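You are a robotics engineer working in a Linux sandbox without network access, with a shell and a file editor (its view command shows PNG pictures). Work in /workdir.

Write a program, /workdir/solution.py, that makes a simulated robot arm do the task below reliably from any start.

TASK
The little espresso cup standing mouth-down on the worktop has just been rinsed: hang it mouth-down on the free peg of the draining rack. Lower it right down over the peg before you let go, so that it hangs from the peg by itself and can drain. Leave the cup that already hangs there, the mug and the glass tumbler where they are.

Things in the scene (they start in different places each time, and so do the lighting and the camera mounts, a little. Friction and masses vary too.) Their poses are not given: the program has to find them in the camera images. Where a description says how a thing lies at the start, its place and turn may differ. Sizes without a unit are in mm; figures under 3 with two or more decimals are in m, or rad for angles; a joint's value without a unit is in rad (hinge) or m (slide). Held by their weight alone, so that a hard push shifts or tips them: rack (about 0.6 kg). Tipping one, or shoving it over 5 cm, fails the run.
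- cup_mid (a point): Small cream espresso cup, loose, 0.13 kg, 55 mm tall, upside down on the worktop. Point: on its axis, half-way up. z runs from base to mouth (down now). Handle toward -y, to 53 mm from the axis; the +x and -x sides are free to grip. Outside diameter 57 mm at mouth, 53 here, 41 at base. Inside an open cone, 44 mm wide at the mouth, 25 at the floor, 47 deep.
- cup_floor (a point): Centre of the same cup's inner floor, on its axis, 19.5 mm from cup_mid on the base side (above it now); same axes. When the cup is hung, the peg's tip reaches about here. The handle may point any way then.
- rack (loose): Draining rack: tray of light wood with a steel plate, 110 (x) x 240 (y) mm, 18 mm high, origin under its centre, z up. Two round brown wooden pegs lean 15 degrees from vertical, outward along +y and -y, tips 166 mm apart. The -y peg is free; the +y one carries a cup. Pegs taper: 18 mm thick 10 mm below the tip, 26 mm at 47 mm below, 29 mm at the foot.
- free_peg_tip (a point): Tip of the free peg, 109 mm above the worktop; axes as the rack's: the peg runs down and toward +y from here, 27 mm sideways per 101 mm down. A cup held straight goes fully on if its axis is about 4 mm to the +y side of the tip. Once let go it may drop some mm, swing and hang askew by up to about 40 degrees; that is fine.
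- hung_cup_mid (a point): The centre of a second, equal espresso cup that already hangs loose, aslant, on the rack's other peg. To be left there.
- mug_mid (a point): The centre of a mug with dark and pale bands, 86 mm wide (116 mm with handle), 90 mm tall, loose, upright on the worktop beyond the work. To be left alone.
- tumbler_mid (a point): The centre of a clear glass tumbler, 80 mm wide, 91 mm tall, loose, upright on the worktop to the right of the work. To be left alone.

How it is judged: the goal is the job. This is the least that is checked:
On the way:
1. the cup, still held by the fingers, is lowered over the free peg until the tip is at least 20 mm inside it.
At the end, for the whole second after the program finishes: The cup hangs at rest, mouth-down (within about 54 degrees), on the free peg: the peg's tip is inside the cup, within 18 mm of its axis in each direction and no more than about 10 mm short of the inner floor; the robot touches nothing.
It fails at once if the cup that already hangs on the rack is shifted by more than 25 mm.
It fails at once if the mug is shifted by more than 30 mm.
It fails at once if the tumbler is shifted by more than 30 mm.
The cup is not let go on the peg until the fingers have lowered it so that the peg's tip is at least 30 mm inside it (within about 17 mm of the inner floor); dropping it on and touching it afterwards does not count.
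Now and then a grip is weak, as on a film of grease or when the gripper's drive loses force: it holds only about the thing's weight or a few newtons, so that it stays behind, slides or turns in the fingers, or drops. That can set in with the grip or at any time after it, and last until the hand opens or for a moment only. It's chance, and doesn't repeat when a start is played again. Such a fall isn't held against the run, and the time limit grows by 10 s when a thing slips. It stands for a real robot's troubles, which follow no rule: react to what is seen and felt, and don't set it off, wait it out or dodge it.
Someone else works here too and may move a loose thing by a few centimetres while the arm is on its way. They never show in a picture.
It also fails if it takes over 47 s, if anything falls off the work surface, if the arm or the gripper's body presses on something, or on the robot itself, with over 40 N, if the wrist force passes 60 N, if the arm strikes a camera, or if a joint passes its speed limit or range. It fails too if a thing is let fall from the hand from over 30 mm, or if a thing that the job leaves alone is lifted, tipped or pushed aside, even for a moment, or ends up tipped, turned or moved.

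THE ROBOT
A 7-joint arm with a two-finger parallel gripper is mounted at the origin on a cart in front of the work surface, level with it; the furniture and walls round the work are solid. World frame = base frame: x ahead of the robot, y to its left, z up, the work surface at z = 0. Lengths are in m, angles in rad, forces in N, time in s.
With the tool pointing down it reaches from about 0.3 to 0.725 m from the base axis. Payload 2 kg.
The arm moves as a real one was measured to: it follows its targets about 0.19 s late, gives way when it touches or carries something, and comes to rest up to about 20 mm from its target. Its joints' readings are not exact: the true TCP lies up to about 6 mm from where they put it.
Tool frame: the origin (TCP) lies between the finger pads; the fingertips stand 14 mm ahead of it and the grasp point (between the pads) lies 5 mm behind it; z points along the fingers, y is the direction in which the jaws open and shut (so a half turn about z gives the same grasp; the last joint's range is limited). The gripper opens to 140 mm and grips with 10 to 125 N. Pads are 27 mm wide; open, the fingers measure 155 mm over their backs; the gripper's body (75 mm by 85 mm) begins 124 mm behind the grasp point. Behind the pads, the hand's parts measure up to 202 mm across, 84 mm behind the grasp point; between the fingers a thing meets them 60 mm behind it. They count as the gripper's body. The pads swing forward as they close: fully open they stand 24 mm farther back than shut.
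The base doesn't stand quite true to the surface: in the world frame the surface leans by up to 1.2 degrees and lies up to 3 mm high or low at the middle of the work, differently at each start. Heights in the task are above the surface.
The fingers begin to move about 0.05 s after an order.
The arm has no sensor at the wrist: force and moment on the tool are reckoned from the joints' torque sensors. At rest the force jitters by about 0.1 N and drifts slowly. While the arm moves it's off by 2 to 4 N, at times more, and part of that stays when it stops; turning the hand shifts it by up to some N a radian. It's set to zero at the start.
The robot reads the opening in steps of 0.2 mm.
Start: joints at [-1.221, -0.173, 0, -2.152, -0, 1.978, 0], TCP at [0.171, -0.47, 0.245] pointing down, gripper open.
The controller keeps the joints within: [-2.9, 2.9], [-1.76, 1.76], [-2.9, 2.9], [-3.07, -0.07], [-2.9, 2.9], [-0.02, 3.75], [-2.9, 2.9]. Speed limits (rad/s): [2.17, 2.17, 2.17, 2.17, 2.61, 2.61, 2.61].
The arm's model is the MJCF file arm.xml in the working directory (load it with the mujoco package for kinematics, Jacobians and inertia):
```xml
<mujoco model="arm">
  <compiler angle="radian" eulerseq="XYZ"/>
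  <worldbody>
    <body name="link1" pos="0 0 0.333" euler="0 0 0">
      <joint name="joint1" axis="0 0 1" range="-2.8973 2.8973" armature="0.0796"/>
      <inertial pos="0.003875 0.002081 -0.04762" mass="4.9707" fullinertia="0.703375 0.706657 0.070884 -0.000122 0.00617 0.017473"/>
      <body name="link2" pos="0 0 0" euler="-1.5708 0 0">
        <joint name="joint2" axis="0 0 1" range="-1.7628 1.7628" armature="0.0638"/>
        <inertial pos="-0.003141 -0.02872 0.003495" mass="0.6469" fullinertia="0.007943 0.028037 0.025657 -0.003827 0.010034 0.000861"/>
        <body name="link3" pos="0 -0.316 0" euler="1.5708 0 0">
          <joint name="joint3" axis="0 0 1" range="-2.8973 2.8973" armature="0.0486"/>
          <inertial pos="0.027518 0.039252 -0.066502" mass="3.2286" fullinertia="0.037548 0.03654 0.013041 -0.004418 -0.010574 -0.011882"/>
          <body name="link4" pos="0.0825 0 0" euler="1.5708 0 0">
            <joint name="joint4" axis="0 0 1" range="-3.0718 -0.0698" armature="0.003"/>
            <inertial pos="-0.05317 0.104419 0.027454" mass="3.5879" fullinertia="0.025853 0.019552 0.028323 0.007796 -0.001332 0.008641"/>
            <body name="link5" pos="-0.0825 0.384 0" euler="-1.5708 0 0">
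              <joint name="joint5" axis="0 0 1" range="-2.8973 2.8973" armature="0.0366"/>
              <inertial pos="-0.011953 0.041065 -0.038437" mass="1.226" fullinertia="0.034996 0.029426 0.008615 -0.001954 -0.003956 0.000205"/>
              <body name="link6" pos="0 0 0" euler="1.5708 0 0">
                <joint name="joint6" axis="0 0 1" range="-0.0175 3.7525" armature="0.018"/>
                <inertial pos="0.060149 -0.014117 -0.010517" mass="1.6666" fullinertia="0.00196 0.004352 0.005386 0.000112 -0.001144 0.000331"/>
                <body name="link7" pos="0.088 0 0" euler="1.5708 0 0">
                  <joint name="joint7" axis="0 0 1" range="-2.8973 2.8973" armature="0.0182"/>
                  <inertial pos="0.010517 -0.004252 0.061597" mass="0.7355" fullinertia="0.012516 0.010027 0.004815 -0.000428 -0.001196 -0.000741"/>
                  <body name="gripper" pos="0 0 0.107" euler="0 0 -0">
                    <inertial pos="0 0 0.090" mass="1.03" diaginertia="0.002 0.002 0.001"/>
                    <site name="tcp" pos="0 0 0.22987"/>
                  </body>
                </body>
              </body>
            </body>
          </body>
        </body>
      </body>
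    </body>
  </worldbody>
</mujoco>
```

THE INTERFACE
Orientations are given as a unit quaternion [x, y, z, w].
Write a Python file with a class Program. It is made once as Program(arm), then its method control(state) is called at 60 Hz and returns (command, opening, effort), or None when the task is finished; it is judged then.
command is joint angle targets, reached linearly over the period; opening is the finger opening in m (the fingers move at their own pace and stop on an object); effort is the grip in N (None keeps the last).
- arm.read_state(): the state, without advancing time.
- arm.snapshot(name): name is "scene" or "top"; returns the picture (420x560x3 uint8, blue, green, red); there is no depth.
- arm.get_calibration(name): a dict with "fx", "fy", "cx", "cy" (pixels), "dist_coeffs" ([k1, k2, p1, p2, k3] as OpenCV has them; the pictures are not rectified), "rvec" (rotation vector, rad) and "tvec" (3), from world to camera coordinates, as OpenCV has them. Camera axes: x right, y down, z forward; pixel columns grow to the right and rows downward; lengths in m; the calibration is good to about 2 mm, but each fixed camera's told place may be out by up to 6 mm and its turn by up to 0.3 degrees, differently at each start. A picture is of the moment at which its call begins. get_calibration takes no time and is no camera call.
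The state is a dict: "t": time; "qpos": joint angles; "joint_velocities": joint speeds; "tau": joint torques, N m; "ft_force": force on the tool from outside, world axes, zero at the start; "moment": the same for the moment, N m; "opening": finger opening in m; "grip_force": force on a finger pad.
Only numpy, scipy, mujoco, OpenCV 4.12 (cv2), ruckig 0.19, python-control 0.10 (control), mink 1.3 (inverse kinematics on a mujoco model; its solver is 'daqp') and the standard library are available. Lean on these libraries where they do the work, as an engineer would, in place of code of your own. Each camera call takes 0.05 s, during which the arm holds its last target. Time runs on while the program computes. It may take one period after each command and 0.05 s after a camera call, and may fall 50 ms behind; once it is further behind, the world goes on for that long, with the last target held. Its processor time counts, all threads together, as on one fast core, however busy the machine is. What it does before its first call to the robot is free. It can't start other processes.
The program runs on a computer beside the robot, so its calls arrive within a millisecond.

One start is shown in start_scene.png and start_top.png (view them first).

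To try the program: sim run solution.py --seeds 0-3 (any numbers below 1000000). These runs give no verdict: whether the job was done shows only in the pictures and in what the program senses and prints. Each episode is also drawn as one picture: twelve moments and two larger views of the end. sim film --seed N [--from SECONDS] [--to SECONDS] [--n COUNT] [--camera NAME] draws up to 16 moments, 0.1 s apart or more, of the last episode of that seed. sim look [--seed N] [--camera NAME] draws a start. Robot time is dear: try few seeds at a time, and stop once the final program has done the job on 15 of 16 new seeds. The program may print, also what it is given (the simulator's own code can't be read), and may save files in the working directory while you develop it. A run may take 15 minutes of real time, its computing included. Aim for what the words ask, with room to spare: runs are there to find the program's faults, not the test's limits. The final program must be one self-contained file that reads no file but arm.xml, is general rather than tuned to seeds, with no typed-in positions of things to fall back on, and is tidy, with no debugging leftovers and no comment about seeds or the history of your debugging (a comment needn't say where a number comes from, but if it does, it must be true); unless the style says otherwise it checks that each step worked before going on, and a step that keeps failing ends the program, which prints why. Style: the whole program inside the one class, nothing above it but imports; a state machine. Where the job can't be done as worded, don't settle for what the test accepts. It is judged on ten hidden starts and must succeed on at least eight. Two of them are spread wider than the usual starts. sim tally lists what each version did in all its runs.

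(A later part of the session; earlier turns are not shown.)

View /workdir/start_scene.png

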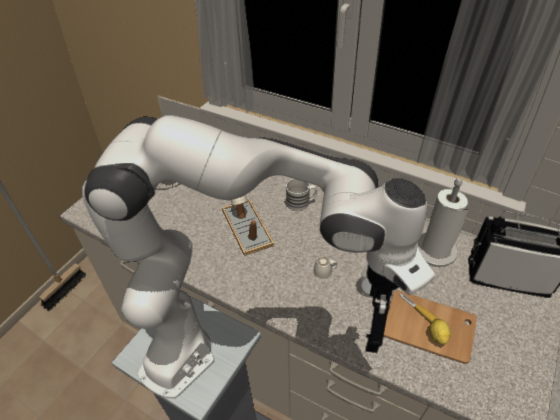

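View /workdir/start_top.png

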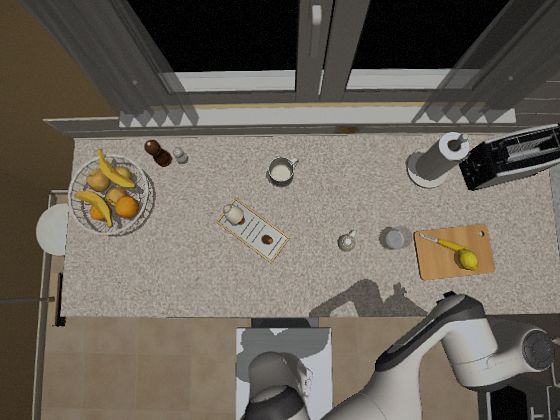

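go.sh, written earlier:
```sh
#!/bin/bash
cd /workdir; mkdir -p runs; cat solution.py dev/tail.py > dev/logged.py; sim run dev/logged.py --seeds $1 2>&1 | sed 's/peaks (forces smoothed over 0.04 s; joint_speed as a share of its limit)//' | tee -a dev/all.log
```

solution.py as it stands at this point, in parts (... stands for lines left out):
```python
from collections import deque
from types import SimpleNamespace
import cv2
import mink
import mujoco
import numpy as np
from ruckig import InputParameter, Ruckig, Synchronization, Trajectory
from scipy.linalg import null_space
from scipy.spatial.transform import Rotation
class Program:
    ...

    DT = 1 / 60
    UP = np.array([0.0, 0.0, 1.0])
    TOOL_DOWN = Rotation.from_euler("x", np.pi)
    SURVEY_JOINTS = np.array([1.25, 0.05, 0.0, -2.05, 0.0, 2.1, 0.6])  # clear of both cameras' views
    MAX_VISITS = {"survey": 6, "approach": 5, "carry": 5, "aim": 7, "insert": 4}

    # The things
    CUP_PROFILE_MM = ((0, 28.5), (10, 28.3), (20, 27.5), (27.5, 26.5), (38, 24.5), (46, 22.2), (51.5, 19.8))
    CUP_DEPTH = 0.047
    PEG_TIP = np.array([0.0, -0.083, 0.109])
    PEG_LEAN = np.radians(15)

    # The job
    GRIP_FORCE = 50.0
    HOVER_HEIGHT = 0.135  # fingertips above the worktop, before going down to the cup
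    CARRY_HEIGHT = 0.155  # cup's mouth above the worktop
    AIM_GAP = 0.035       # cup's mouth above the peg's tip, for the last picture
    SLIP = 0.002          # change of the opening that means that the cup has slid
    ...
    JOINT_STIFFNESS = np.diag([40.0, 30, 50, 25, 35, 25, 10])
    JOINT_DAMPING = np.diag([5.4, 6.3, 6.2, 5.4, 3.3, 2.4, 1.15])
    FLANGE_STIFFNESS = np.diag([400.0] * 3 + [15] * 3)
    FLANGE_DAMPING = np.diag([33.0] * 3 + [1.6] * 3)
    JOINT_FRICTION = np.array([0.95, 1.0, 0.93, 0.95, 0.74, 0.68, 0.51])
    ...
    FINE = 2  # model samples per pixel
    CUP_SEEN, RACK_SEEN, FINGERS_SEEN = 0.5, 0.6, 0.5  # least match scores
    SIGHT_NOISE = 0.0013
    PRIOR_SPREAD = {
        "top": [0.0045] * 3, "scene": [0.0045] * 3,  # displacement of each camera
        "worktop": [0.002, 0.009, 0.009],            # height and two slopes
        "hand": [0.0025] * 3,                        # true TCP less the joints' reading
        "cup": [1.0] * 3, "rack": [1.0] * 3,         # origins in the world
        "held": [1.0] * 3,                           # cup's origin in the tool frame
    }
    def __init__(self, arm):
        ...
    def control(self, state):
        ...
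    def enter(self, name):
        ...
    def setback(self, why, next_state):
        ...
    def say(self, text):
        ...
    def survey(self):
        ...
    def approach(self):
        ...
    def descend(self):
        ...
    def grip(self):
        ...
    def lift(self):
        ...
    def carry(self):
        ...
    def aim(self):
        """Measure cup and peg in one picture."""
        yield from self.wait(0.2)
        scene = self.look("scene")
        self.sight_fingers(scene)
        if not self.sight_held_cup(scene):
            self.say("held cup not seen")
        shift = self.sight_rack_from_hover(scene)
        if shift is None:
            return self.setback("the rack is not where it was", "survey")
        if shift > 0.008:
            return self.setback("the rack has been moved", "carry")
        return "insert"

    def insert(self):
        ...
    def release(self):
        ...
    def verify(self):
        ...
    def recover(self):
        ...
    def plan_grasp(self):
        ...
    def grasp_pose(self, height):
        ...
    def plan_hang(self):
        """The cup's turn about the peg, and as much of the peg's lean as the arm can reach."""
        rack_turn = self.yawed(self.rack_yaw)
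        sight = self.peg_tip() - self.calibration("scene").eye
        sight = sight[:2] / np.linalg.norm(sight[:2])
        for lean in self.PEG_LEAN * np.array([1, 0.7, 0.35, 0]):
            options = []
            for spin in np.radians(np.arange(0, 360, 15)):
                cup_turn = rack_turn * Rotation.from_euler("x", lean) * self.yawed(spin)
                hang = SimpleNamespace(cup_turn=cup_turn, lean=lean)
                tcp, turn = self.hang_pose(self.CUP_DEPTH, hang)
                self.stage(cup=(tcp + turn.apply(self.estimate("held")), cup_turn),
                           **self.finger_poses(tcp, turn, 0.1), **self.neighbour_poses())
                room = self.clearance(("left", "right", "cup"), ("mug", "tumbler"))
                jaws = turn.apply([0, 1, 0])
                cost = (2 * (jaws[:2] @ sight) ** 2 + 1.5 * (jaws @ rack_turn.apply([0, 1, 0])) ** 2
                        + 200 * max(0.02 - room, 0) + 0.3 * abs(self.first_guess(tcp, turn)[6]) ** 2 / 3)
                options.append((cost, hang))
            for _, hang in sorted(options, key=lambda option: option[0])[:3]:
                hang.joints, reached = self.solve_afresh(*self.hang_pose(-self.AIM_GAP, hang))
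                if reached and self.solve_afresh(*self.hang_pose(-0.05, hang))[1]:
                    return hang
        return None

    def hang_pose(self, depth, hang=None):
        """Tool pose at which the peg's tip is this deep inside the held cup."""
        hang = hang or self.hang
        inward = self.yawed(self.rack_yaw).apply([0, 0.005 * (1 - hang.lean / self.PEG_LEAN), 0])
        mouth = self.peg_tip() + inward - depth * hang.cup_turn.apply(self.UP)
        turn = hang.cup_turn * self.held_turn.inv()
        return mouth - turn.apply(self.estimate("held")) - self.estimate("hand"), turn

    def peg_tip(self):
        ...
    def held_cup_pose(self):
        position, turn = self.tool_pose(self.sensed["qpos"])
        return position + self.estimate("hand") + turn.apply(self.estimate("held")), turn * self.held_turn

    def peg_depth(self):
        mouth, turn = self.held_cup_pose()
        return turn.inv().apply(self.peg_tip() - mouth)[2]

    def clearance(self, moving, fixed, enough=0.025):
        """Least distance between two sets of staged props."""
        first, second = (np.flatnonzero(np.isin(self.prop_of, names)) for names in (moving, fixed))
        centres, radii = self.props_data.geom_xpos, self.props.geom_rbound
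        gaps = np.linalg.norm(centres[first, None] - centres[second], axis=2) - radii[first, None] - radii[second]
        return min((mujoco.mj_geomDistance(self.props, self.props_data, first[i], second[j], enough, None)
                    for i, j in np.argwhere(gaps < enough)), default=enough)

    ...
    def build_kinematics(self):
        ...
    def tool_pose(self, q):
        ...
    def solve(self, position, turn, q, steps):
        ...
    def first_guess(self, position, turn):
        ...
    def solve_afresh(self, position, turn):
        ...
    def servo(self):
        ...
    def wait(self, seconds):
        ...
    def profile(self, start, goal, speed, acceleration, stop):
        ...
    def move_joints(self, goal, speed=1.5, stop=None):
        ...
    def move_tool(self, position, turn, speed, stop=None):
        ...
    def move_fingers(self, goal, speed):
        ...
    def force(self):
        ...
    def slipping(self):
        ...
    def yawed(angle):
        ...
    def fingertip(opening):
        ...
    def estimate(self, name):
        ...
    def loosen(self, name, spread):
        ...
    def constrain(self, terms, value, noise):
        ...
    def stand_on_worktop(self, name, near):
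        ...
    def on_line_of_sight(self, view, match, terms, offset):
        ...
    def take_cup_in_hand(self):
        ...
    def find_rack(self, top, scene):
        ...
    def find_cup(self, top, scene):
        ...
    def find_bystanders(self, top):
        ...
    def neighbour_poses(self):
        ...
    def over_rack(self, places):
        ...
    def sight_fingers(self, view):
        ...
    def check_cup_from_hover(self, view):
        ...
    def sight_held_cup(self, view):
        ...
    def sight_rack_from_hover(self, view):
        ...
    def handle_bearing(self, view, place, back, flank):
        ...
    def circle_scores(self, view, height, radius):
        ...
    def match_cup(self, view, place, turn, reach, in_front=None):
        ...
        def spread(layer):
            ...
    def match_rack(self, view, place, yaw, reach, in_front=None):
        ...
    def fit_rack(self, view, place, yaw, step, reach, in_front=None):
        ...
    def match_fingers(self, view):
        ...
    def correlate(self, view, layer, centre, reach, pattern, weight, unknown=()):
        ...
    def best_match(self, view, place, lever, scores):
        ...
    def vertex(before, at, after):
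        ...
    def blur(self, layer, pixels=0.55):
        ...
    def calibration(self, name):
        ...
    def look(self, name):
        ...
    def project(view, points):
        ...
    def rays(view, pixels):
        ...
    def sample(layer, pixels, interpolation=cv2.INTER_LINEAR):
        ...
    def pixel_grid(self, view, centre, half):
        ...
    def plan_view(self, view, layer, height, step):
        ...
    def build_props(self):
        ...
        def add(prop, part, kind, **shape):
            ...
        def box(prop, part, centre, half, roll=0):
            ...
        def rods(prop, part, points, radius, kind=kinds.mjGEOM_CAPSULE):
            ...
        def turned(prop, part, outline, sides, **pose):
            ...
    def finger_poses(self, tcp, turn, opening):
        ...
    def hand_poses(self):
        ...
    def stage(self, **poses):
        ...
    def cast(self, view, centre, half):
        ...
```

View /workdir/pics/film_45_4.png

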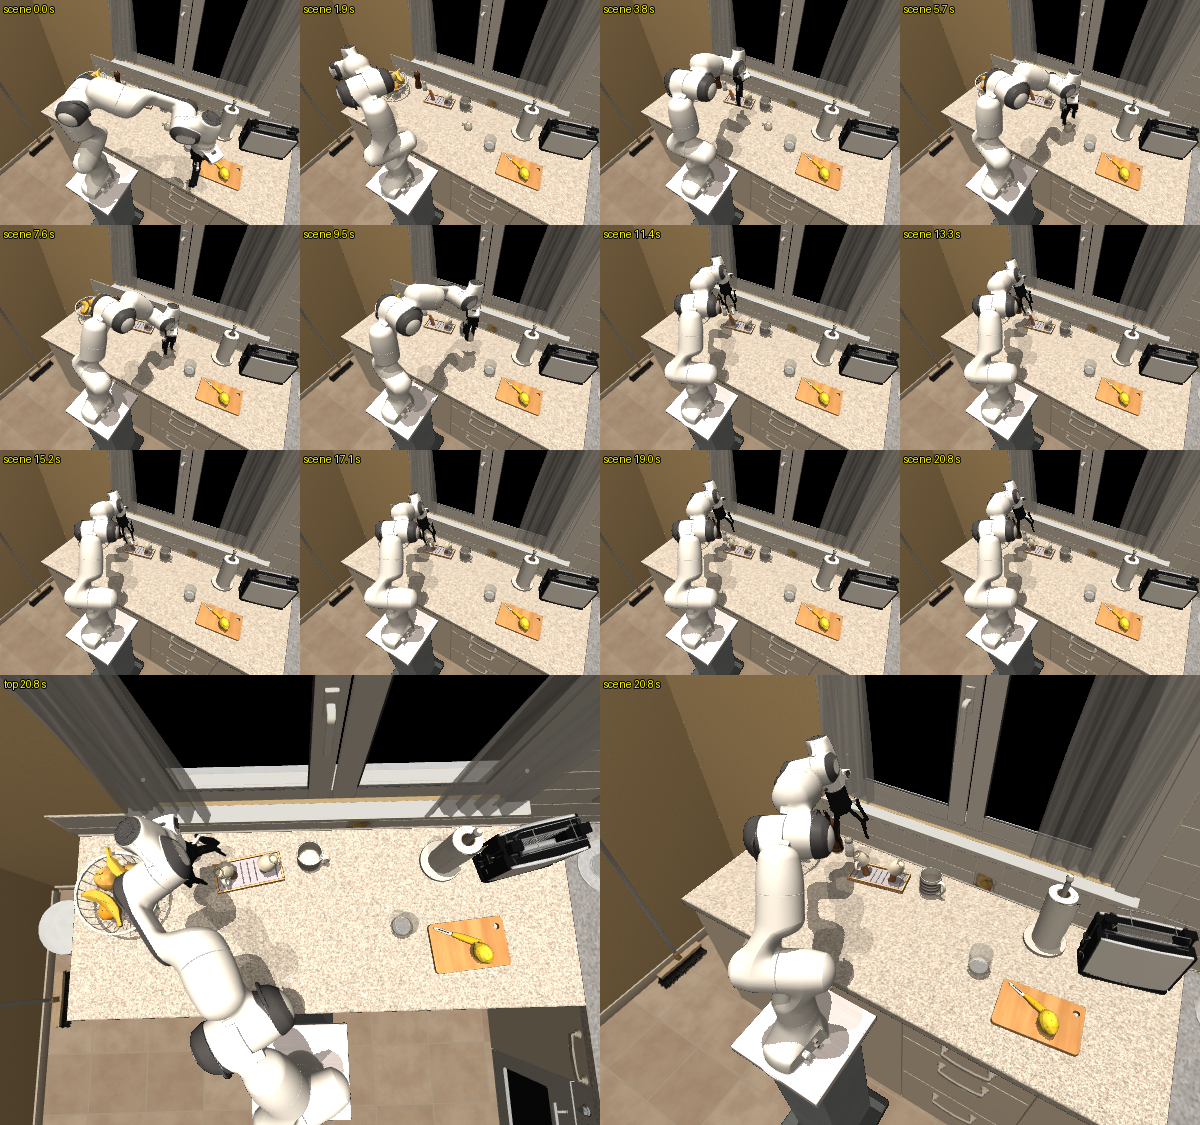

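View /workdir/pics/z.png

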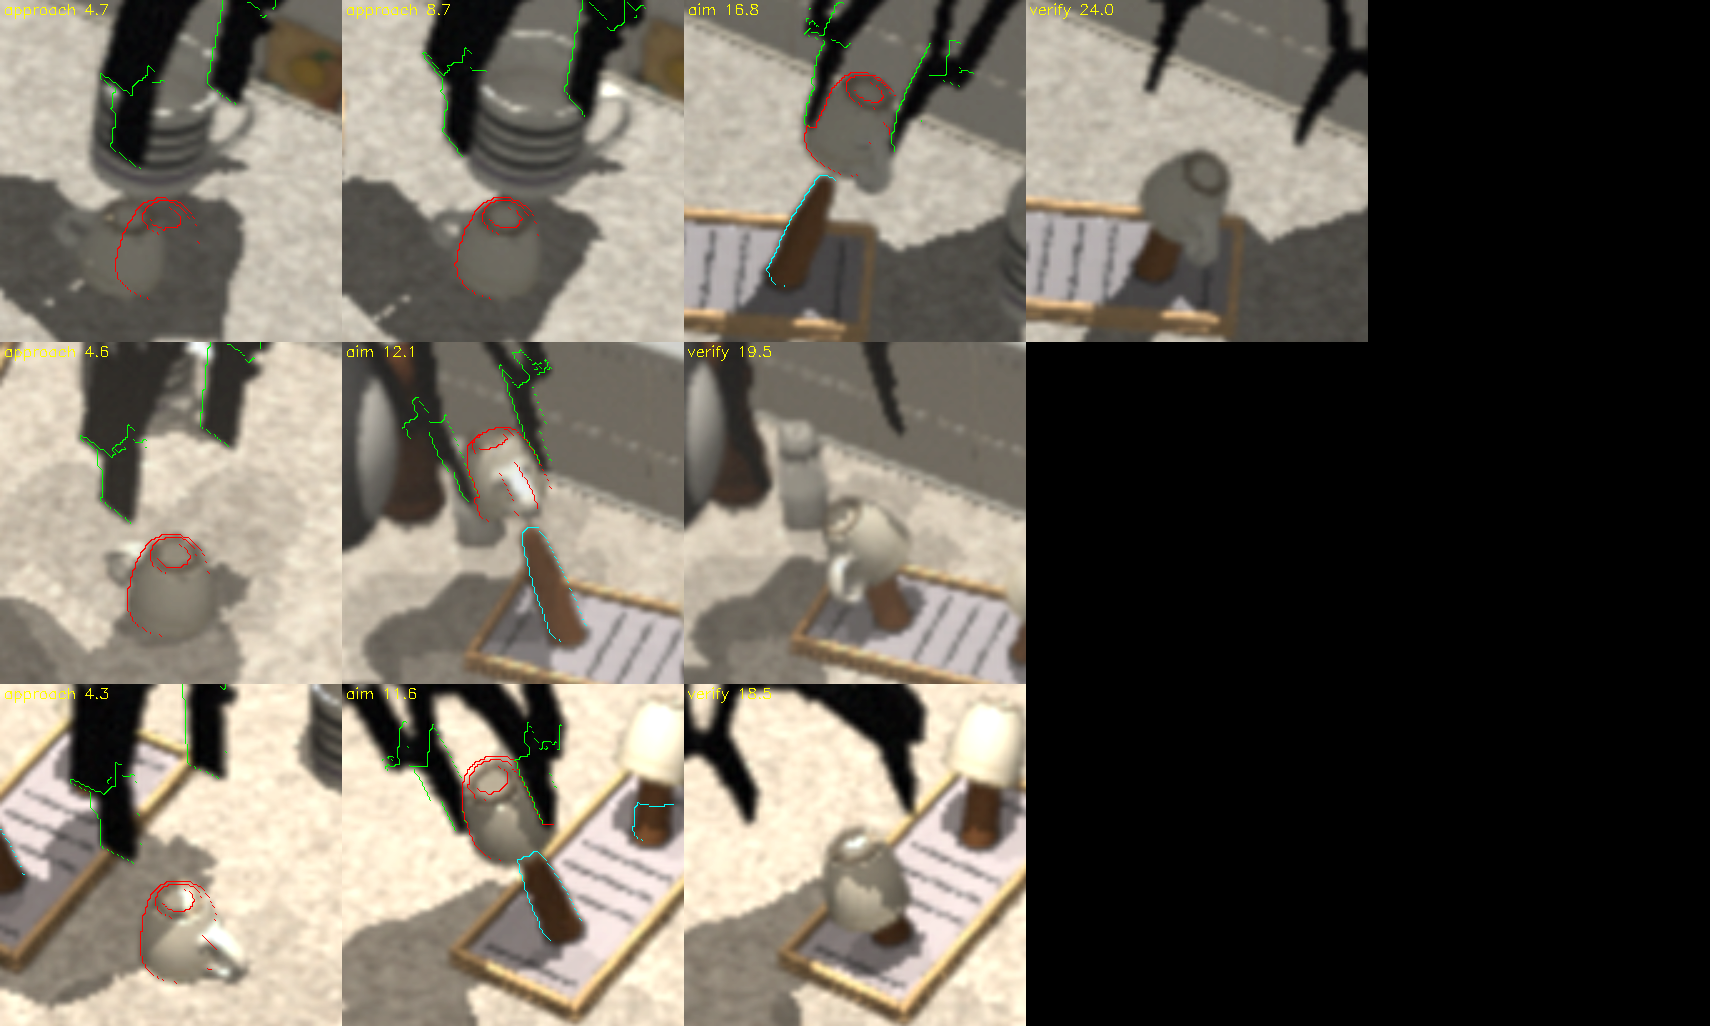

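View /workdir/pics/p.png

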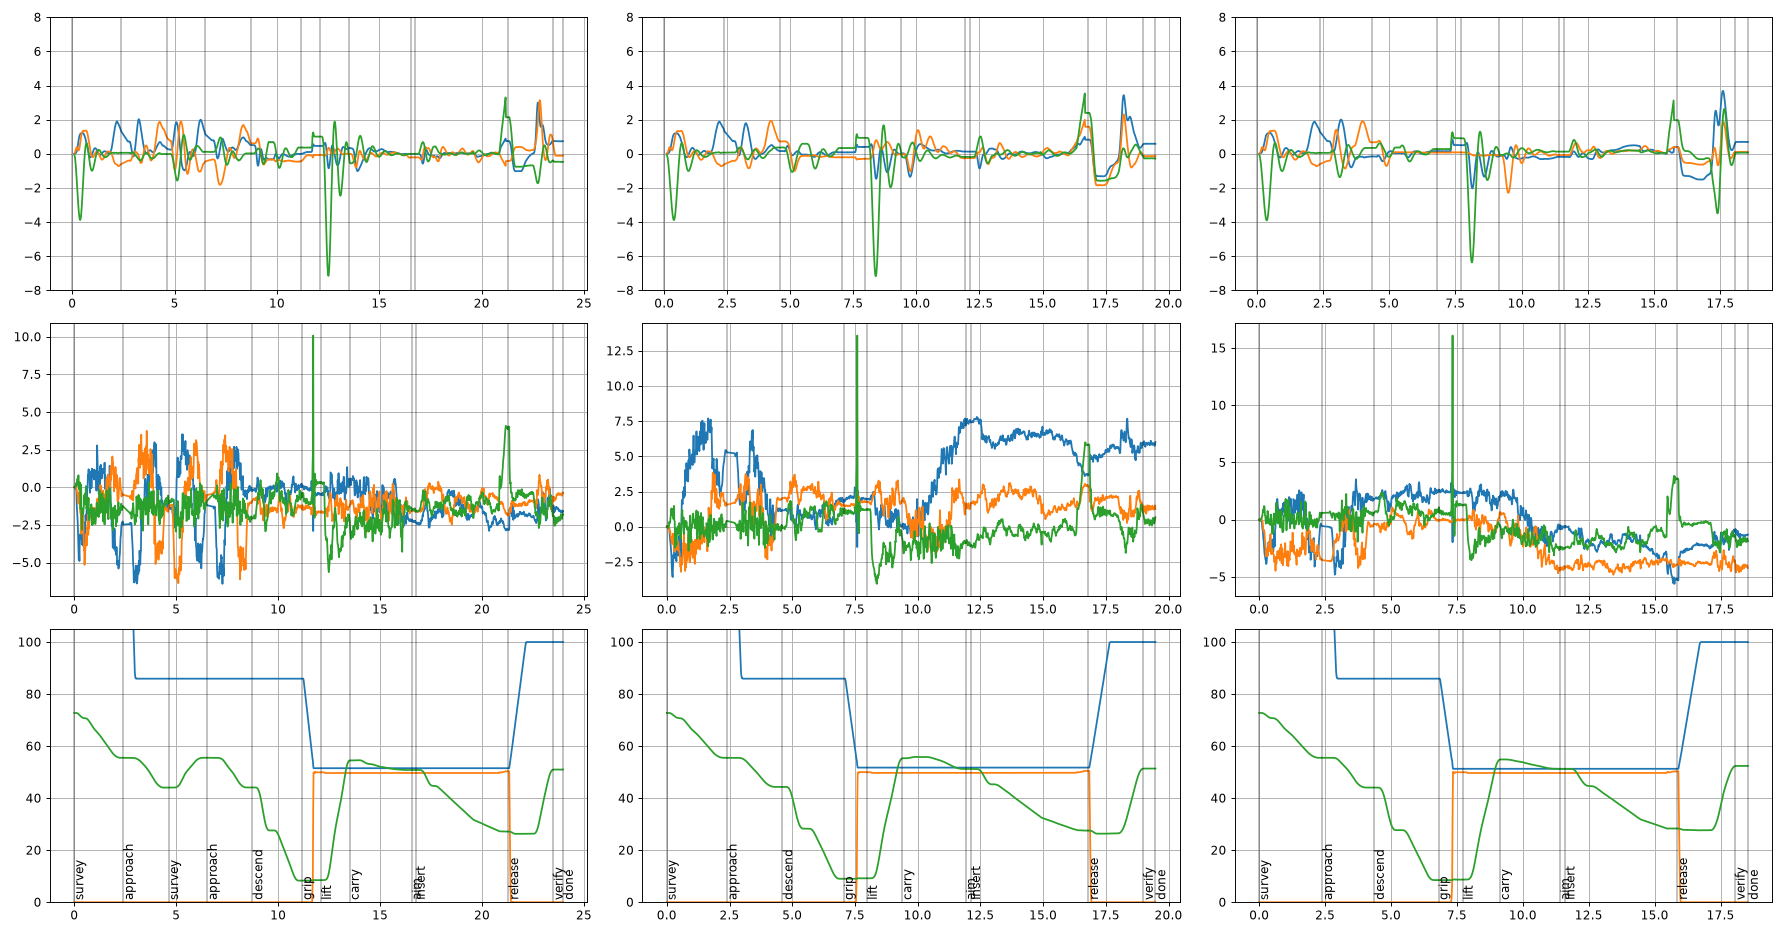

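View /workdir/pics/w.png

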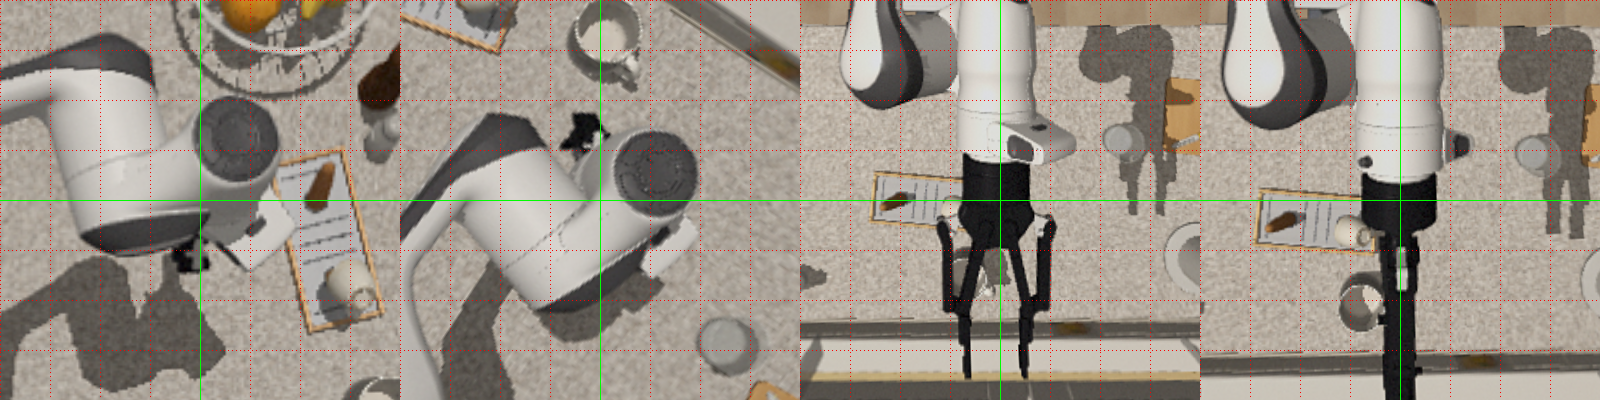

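```bash
cd /workdir; python - <<'E'
s=open('solution.py').read()
s=s.replace('''                options.append((cost, hang))
''','''                if self.clear_of_wall(*self.hang_pose(-self.AIM_GAP, hang)):
                    options.append((cost, hang))
''')
s=s.replace("[0, 0.005 * (1 - hang.lean / self.PEG_LEAN), 0]","[0, 0.0045 * (1 - hang.lean / self.PEG_LEAN) ** 2, 0]")
s=s.replace("np.array([1, 0.7, 0.35, 0])","np.linspace(1, 0, 6)")
s=s.replace('''    def clearance(self''','''    def clear_of_wall(self, tcp, turn):
        return np.all(tcp[0] + turn.apply(self.HAND_BALLS[:, :3])[:, 0] + self.HAND_BALLS[:, 3] < self.WALL_X)

    def clearance(self''')
s=s.replace('''    # The things
''','''    WALL_X = 0.78  # the window sill and the curtains begin just behind this
    HAND_BALLS = np.array([[0, 0, -0.4, 0.05], [0, 0, -0.25, 0.05], [0.042, 0.042, -0.26, 0.035],
                           [0, 0.07, -0.07, 0.018], [0, -0.07, -0.07, 0.018]])  # wrist and hand: x, y, z, radius

    # The things
''')
s=s.replace('''        self.sight_fingers(scene)
        if not self.sight_held_cup(scene):
''','''        if not self.sight_held_cup(scene):
''')
open('solution.py','w').write(s)
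E
dev/go.sh 6-15 | grep -v drawn
```

```text
seed 6: ran (20.59 s, 0.17 s of it while the program computed)
  : {'wrist_N': 4.54, 'joint_speed': 0.69}
  printed:
    [ 16.4 s] depth 48.2 real 46.4 push [-0.8  0.3  3.2] aside [0.2 0.2 0.1]
    [ 19.2 s] done: the cup hangs on the peg
    survey@0.0 approach@2.4 descend@4.6 grip@7.1 lift@8.0 carry@9.4 aim@12.1 insert@12.3 release@16.6 verify@18.7 done@19.2
    t:rack 0.93/0.1 | s:rack 0.90/8.0 | t:cup 0.86/0.5 | s:cup 0.97/4.9 | s:hand 0.82/5.1 | chk 0.79/0.8 | s:held 0.92/0.2 | s:rack 0.92/0.2
    key 533868
seed 7: ran (23.12 s, 1.18 s of it while the program computed)
  : {'wrist_N': 3.71, 'joint_speed': 0.69}
  printed:
    [  4.6 s] the cup is not where it was -> survey
    [  8.4 s] the cup is not where it was -> survey
    [ 12.2 s] the cup is not where it was -> survey
    [ 16.0 s] the cup is not where it was -> survey
    [ 19.8 s] the cup is not where it was -> survey
    [ 21.6 s] giving up: the cup is not where it was
    survey@0.0 approach@2.4 survey@4.6 approach@6.3 survey@8.4 approach@10.1 survey@12.2 approach@13.9 survey@16.0 approach@17.8 survey@19.8 approach@21.6
    t:rack 0.96/0.1 | s:rack 0.89/2.6 | t:cup 0.93/0.4 | s:cup 1.07/4.1 | s:hand 0.79/5.4 | chk 0.31/1.0 | t:rack 0.96/0.3 | s:rack 0.88/1.4 | t:cup 0.92/0.4 | s:cup 1.05/1.5 | s:hand 0.78/0.5 | chk 0.08/19.4 | t:rack 0.96/0.3 | s:rack 0.89/0.8 | t:cup 0.91/0.4 | s:cup 1.05/1.5 | s:hand 0.79/0.2 | chk 0.09/19.4 | t:rack 0.96/0.4 | s:rack 0.89/0.7 | t:cup 0.92/0.4 | s:cup 1.05/1.3 | s:hand 0.79/0.1 | chk 0.10/19.4 | t:rack 0.96/0.3 | s:rack 0.89/0.5 | t:cup 0.92/0.4 | s:cup 1.05/1.3 | s:hand 0.79/0.1 | chk 0.10/19.4 | t:rack 0.96/0.3 | s:rack 0.89/0.7 | t:cup 0.93/0.4 | s:cup 1.05/1.3
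    key 532597
seed 8: ran (24.18 s, 0.45 s of it while the program computed)
  : {'wrist_N': 6.16, 'joint_speed': 0.69}; upsets: ['cup was moved 16 mm at 3.9 s']
  printed:
    [  4.6 s] the cup is not where it was -> survey
    [ 19.9 s] depth 50.4 real 47.1 push [-0.3  0.7  3.1] aside [ 0.3  0.1 -0. ]
    [ 22.8 s] done: the cup hangs on the peg
    survey@0.0 approach@2.4 survey@4.6 approach@6.5 descend@8.7 grip@11.1 lift@12.1 carry@13.5 aim@15.4 insert@15.7 release@20.1 verify@22.3 done@22.8
    t:rack 0.96/0.2 | s:rack 0.94/6.7 | t:cup 0.92/0.4 | s:cup 0.90/4.7 | s:hand 0.86/4.3 | chk 0.78/12.7 | t:rack 0.96/0.1 | s:rack 0.94/0.4 | t:cup 0.89/0.6 | s:cup 0.90/0.5 | s:hand 0.87/0.3 | chk 0.89/0.8 | s:held 0.62/1.8 | s:rack 0.92/0.1
    key 548721
seed 9: ran (23.97 s, 0.34 s of it while the program computed)
  : {'wrist_N': 6.34, 'joint_speed': 0.69}; upsets: ['cup was moved 22 mm at 3.7 s']
  printed:
    [  4.4 s] the cup is not where it was -> survey
    [ 15.3 s] held cup not seen
    [ 19.7 s] depth 52.4 real 50.1 push [ 1.2 -0.2  3.1] aside [ 0.  0. -0.]
    [ 22.6 s] done: the cup hangs on the peg
    survey@0.0 approach@2.4 survey@4.4 approach@6.1 descend@8.2 grip@10.7 lift@11.6 carry@13.0 aim@15.1 insert@15.3 release@19.9 verify@22.1 done@22.6
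    t:rack 0.94/0.6 | s:rack 0.94/9.2 | t:cup 0.82/0.2 | s:cup 0.95/3.2 | s:hand 0.75/5.8 | chk 0.62/13.7 | t:rack 0.94/0.4 | s:rack 0.94/0.9 | t:cup 0.89/0.2 | s:cup 0.93/0.4 | s:hand 0.77/1.8 | chk 0.95/0.2 | s:rack 0.93/0.3
    key 548346
seed 10: ran (19.39 s, 0.17 s of it while the program computed)
  : {'wrist_N': 5.64, 'joint_speed': 0.69}
  printed:
    [ 15.2 s] depth 48.6 real 45.1 push [-1.6  1.7  2.6] aside [-0.1  0.2 -0. ]
    [ 18.0 s] done: the cup hangs on the peg
    survey@0.0 approach@2.4 descend@4.5 grip@7.0 lift@7.9 carry@9.3 aim@10.8 insert@11.0 release@15.4 verify@17.5 done@18.0
    t:rack 0.95/0.3 | s:rack 0.91/6.7 | t:cup 0.97/0.1 | s:cup 1.11/2.0 | s:hand 0.81/6.5 | chk 0.52/1.1 | s:held 0.77/2.2 | s:rack 0.92/0.1
    key 541100
seed 11: ran (19.77 s, 0.17 s of it while the program computed)
  : {'wrist_N': 5.53, 'joint_speed': 0.69}
  printed:
    [ 15.5 s] depth 51.8 real 48.8 push [-1.5  1.4  2.9] aside [-0.9  1.1 -0.3]
    [ 18.4 s] done: the cup hangs on the peg
    survey@0.0 approach@2.4 descend@4.6 grip@7.0 lift@8.0 carry@9.4 aim@11.0 insert@11.2 release@15.7 verify@17.9 done@18.4
    t:rack 0.94/0.4 | s:rack 0.94/3.5 | t:cup 0.84/0.7 | s:cup 0.93/1.5 | s:hand 0.82/9.3 | chk 0.94/0.7 | s:held 0.86/4.5 | s:rack 0.94/0.1
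    key 552919
seed 12: ran (19.33 s, 0.18 s of it while the program computed)
  : {'wrist_N': 6.57, 'joint_speed': 0.69}
  printed:
    [ 15.1 s] depth 51.2 real 47.6 push [-1.9 -0.1  3. ] aside [-1.4  1.  -0.4]
    [ 18.0 s] done: the cup hangs on the peg
    survey@0.0 approach@2.4 descend@4.4 grip@6.8 lift@7.8 carry@9.2 aim@10.6 insert@10.8 release@15.3 verify@17.5 done@18.0
    t:rack 0.95/0.4 | s:rack 0.86/5.7 | t:cup 0.98/0.2 | s:cup 0.95/4.6 | s:hand 0.80/3.7 | chk 0.87/0.5 | s:held 0.86/3.0 | s:rack 0.87/0.1
    key 542796
seed 13: ran (21.74 s, 0.86 s of it while the program computed)
  : {'wrist_N': 3.84, 'joint_speed': 0.69}; upsets: ['cup was moved 32 mm at 3.5 s']
  printed:
    [  4.3 s] the cup is not where it was -> survey
    [  7.9 s] the cup is not where it was -> survey
    [ 11.5 s] the cup is not where it was -> survey
    [ 15.1 s] the cup is not where it was -> survey
    [ 18.6 s] the cup is not where it was -> survey
    [ 20.2 s] giving up: the cup is not where it was
    survey@0.0 approach@2.4 survey@4.3 approach@5.9 survey@7.9 approach@9.5 survey@11.5 approach@13.1 survey@15.1 approach@16.7 survey@18.6 approach@20.2
    t:rack 0.93/0.2 | s:rack 0.93/2.3 | t:cup 0.98/0.2 | s:cup 1.10/1.3 | s:hand 0.84/4.1 | chk 0.33/20.4 | t:rack 0.93/0.1 | s:rack 0.93/0.3 | t:cup 0.99/0.0 | s:cup 1.06/0.9 | s:hand 0.84/0.8 | chk 0.29/0.7 | t:rack 0.93/0.2 | s:rack 0.93/0.3 | t:cup 0.99/0.1 | s:cup 1.06/0.6 | s:hand 0.85/0.2 | chk 0.28/0.5 | t:rack 0.93/0.1 | s:rack 0.93/0.3 | t:cup 0.99/0.1 | s:cup 1.07/0.4 | s:hand 0.85/0.3 | chk 0.29/0.7 | t:rack 0.93/0.1 | s:rack 0.93/0.3 | t:cup 0.98/0.1 | s:cup 1.07/0.3 | s:hand 0.85/0.1 | chk 0.29/0.8 | t:rack 0.93/0.2 | s:rack 0.93/0.3 | t:cup 0.98/0.1 | s:cup 1.08/0.2
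    key 531020
seed 14: ran (21.42 s, 0.15 s of it while the program computed)
  : {'wrist_N': 5.58, 'joint_speed': 0.69}
  printed:
    [ 17.2 s] depth 49.8 real 47.7 push [-0.  -0.7  3.3] aside [-0.  -0.2  0. ]
    [ 20.1 s] done: the cup hangs on the peg
    survey@0.0 approach@2.4 descend@4.7 grip@7.1 lift@8.0 carry@9.4 aim@12.7 insert@12.9 release@17.4 verify@19.6 done@20.1
    t:rack 0.96/0.5 | s:rack 0.95/3.5 | t:cup 0.90/0.1 | s:cup 1.07/1.3 | s:hand 0.81/10.6 | chk 0.85/1.5 | s:held 1.10/4.1 | s:rack 0.95/0.1
    key 554630
seed 15: ran (22.2 s, 0.95 s of it while the program computed)
  : {'wrist_N': 3.72, 'joint_speed': 0.69}
  printed:
    [  4.4 s] the cup is not where it was -> survey
    [  8.0 s] the cup is not where it was -> survey
    [ 11.7 s] the cup is not where it was -> survey
    [ 15.3 s] the cup is not where it was -> survey
    [ 19.0 s] the cup is not where it was -> survey
    [ 20.6 s] giving up: the cup is not where it was
    survey@0.0 approach@2.4 survey@4.4 approach@6.0 survey@8.0 approach@9.7 survey@11.7 approach@13.3 survey@15.3 approach@17.0 survey@19.0 approach@20.6
    t:rack 0.94/0.4 | s:rack 0.95/6.4 | t:cup 0.92/0.3 | s:cup 0.80/4.4 | s:hand 0.80/4.6 | chk 0.31/0.7 | t:rack 0.94/0.5 | s:rack 0.95/1.2 | t:cup 0.91/0.3 | s:cup 0.83/1.5 | s:hand 0.80/0.6 | chk 0.35/1.2 | t:rack 0.94/0.6 | s:rack 0.95/0.9 | t:cup 0.91/0.2 | s:cup 0.83/1.3 | s:hand 0.80/0.0 | chk 0.36/1.3 | t:rack 0.94/0.4 | s:rack 0.95/0.8 | t:cup 0.91/0.3 | s:cup 0.83/1.2 | s:hand 0.80/0.1 | chk 0.35/1.5 | t:rack 0.94/0.4 | s:rack 0.95/0.5 | t:cup 0.94/0.1 | s:cup 0.80/1.3 | s:hand 0.78/0.4 | chk 0.41/1.0 | t:rack 0.94/0.4 | s:rack 0.95/0.6 | t:cup 0.91/0.3 | s:cup 0.81/1.0
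    key 540748
10 run
```

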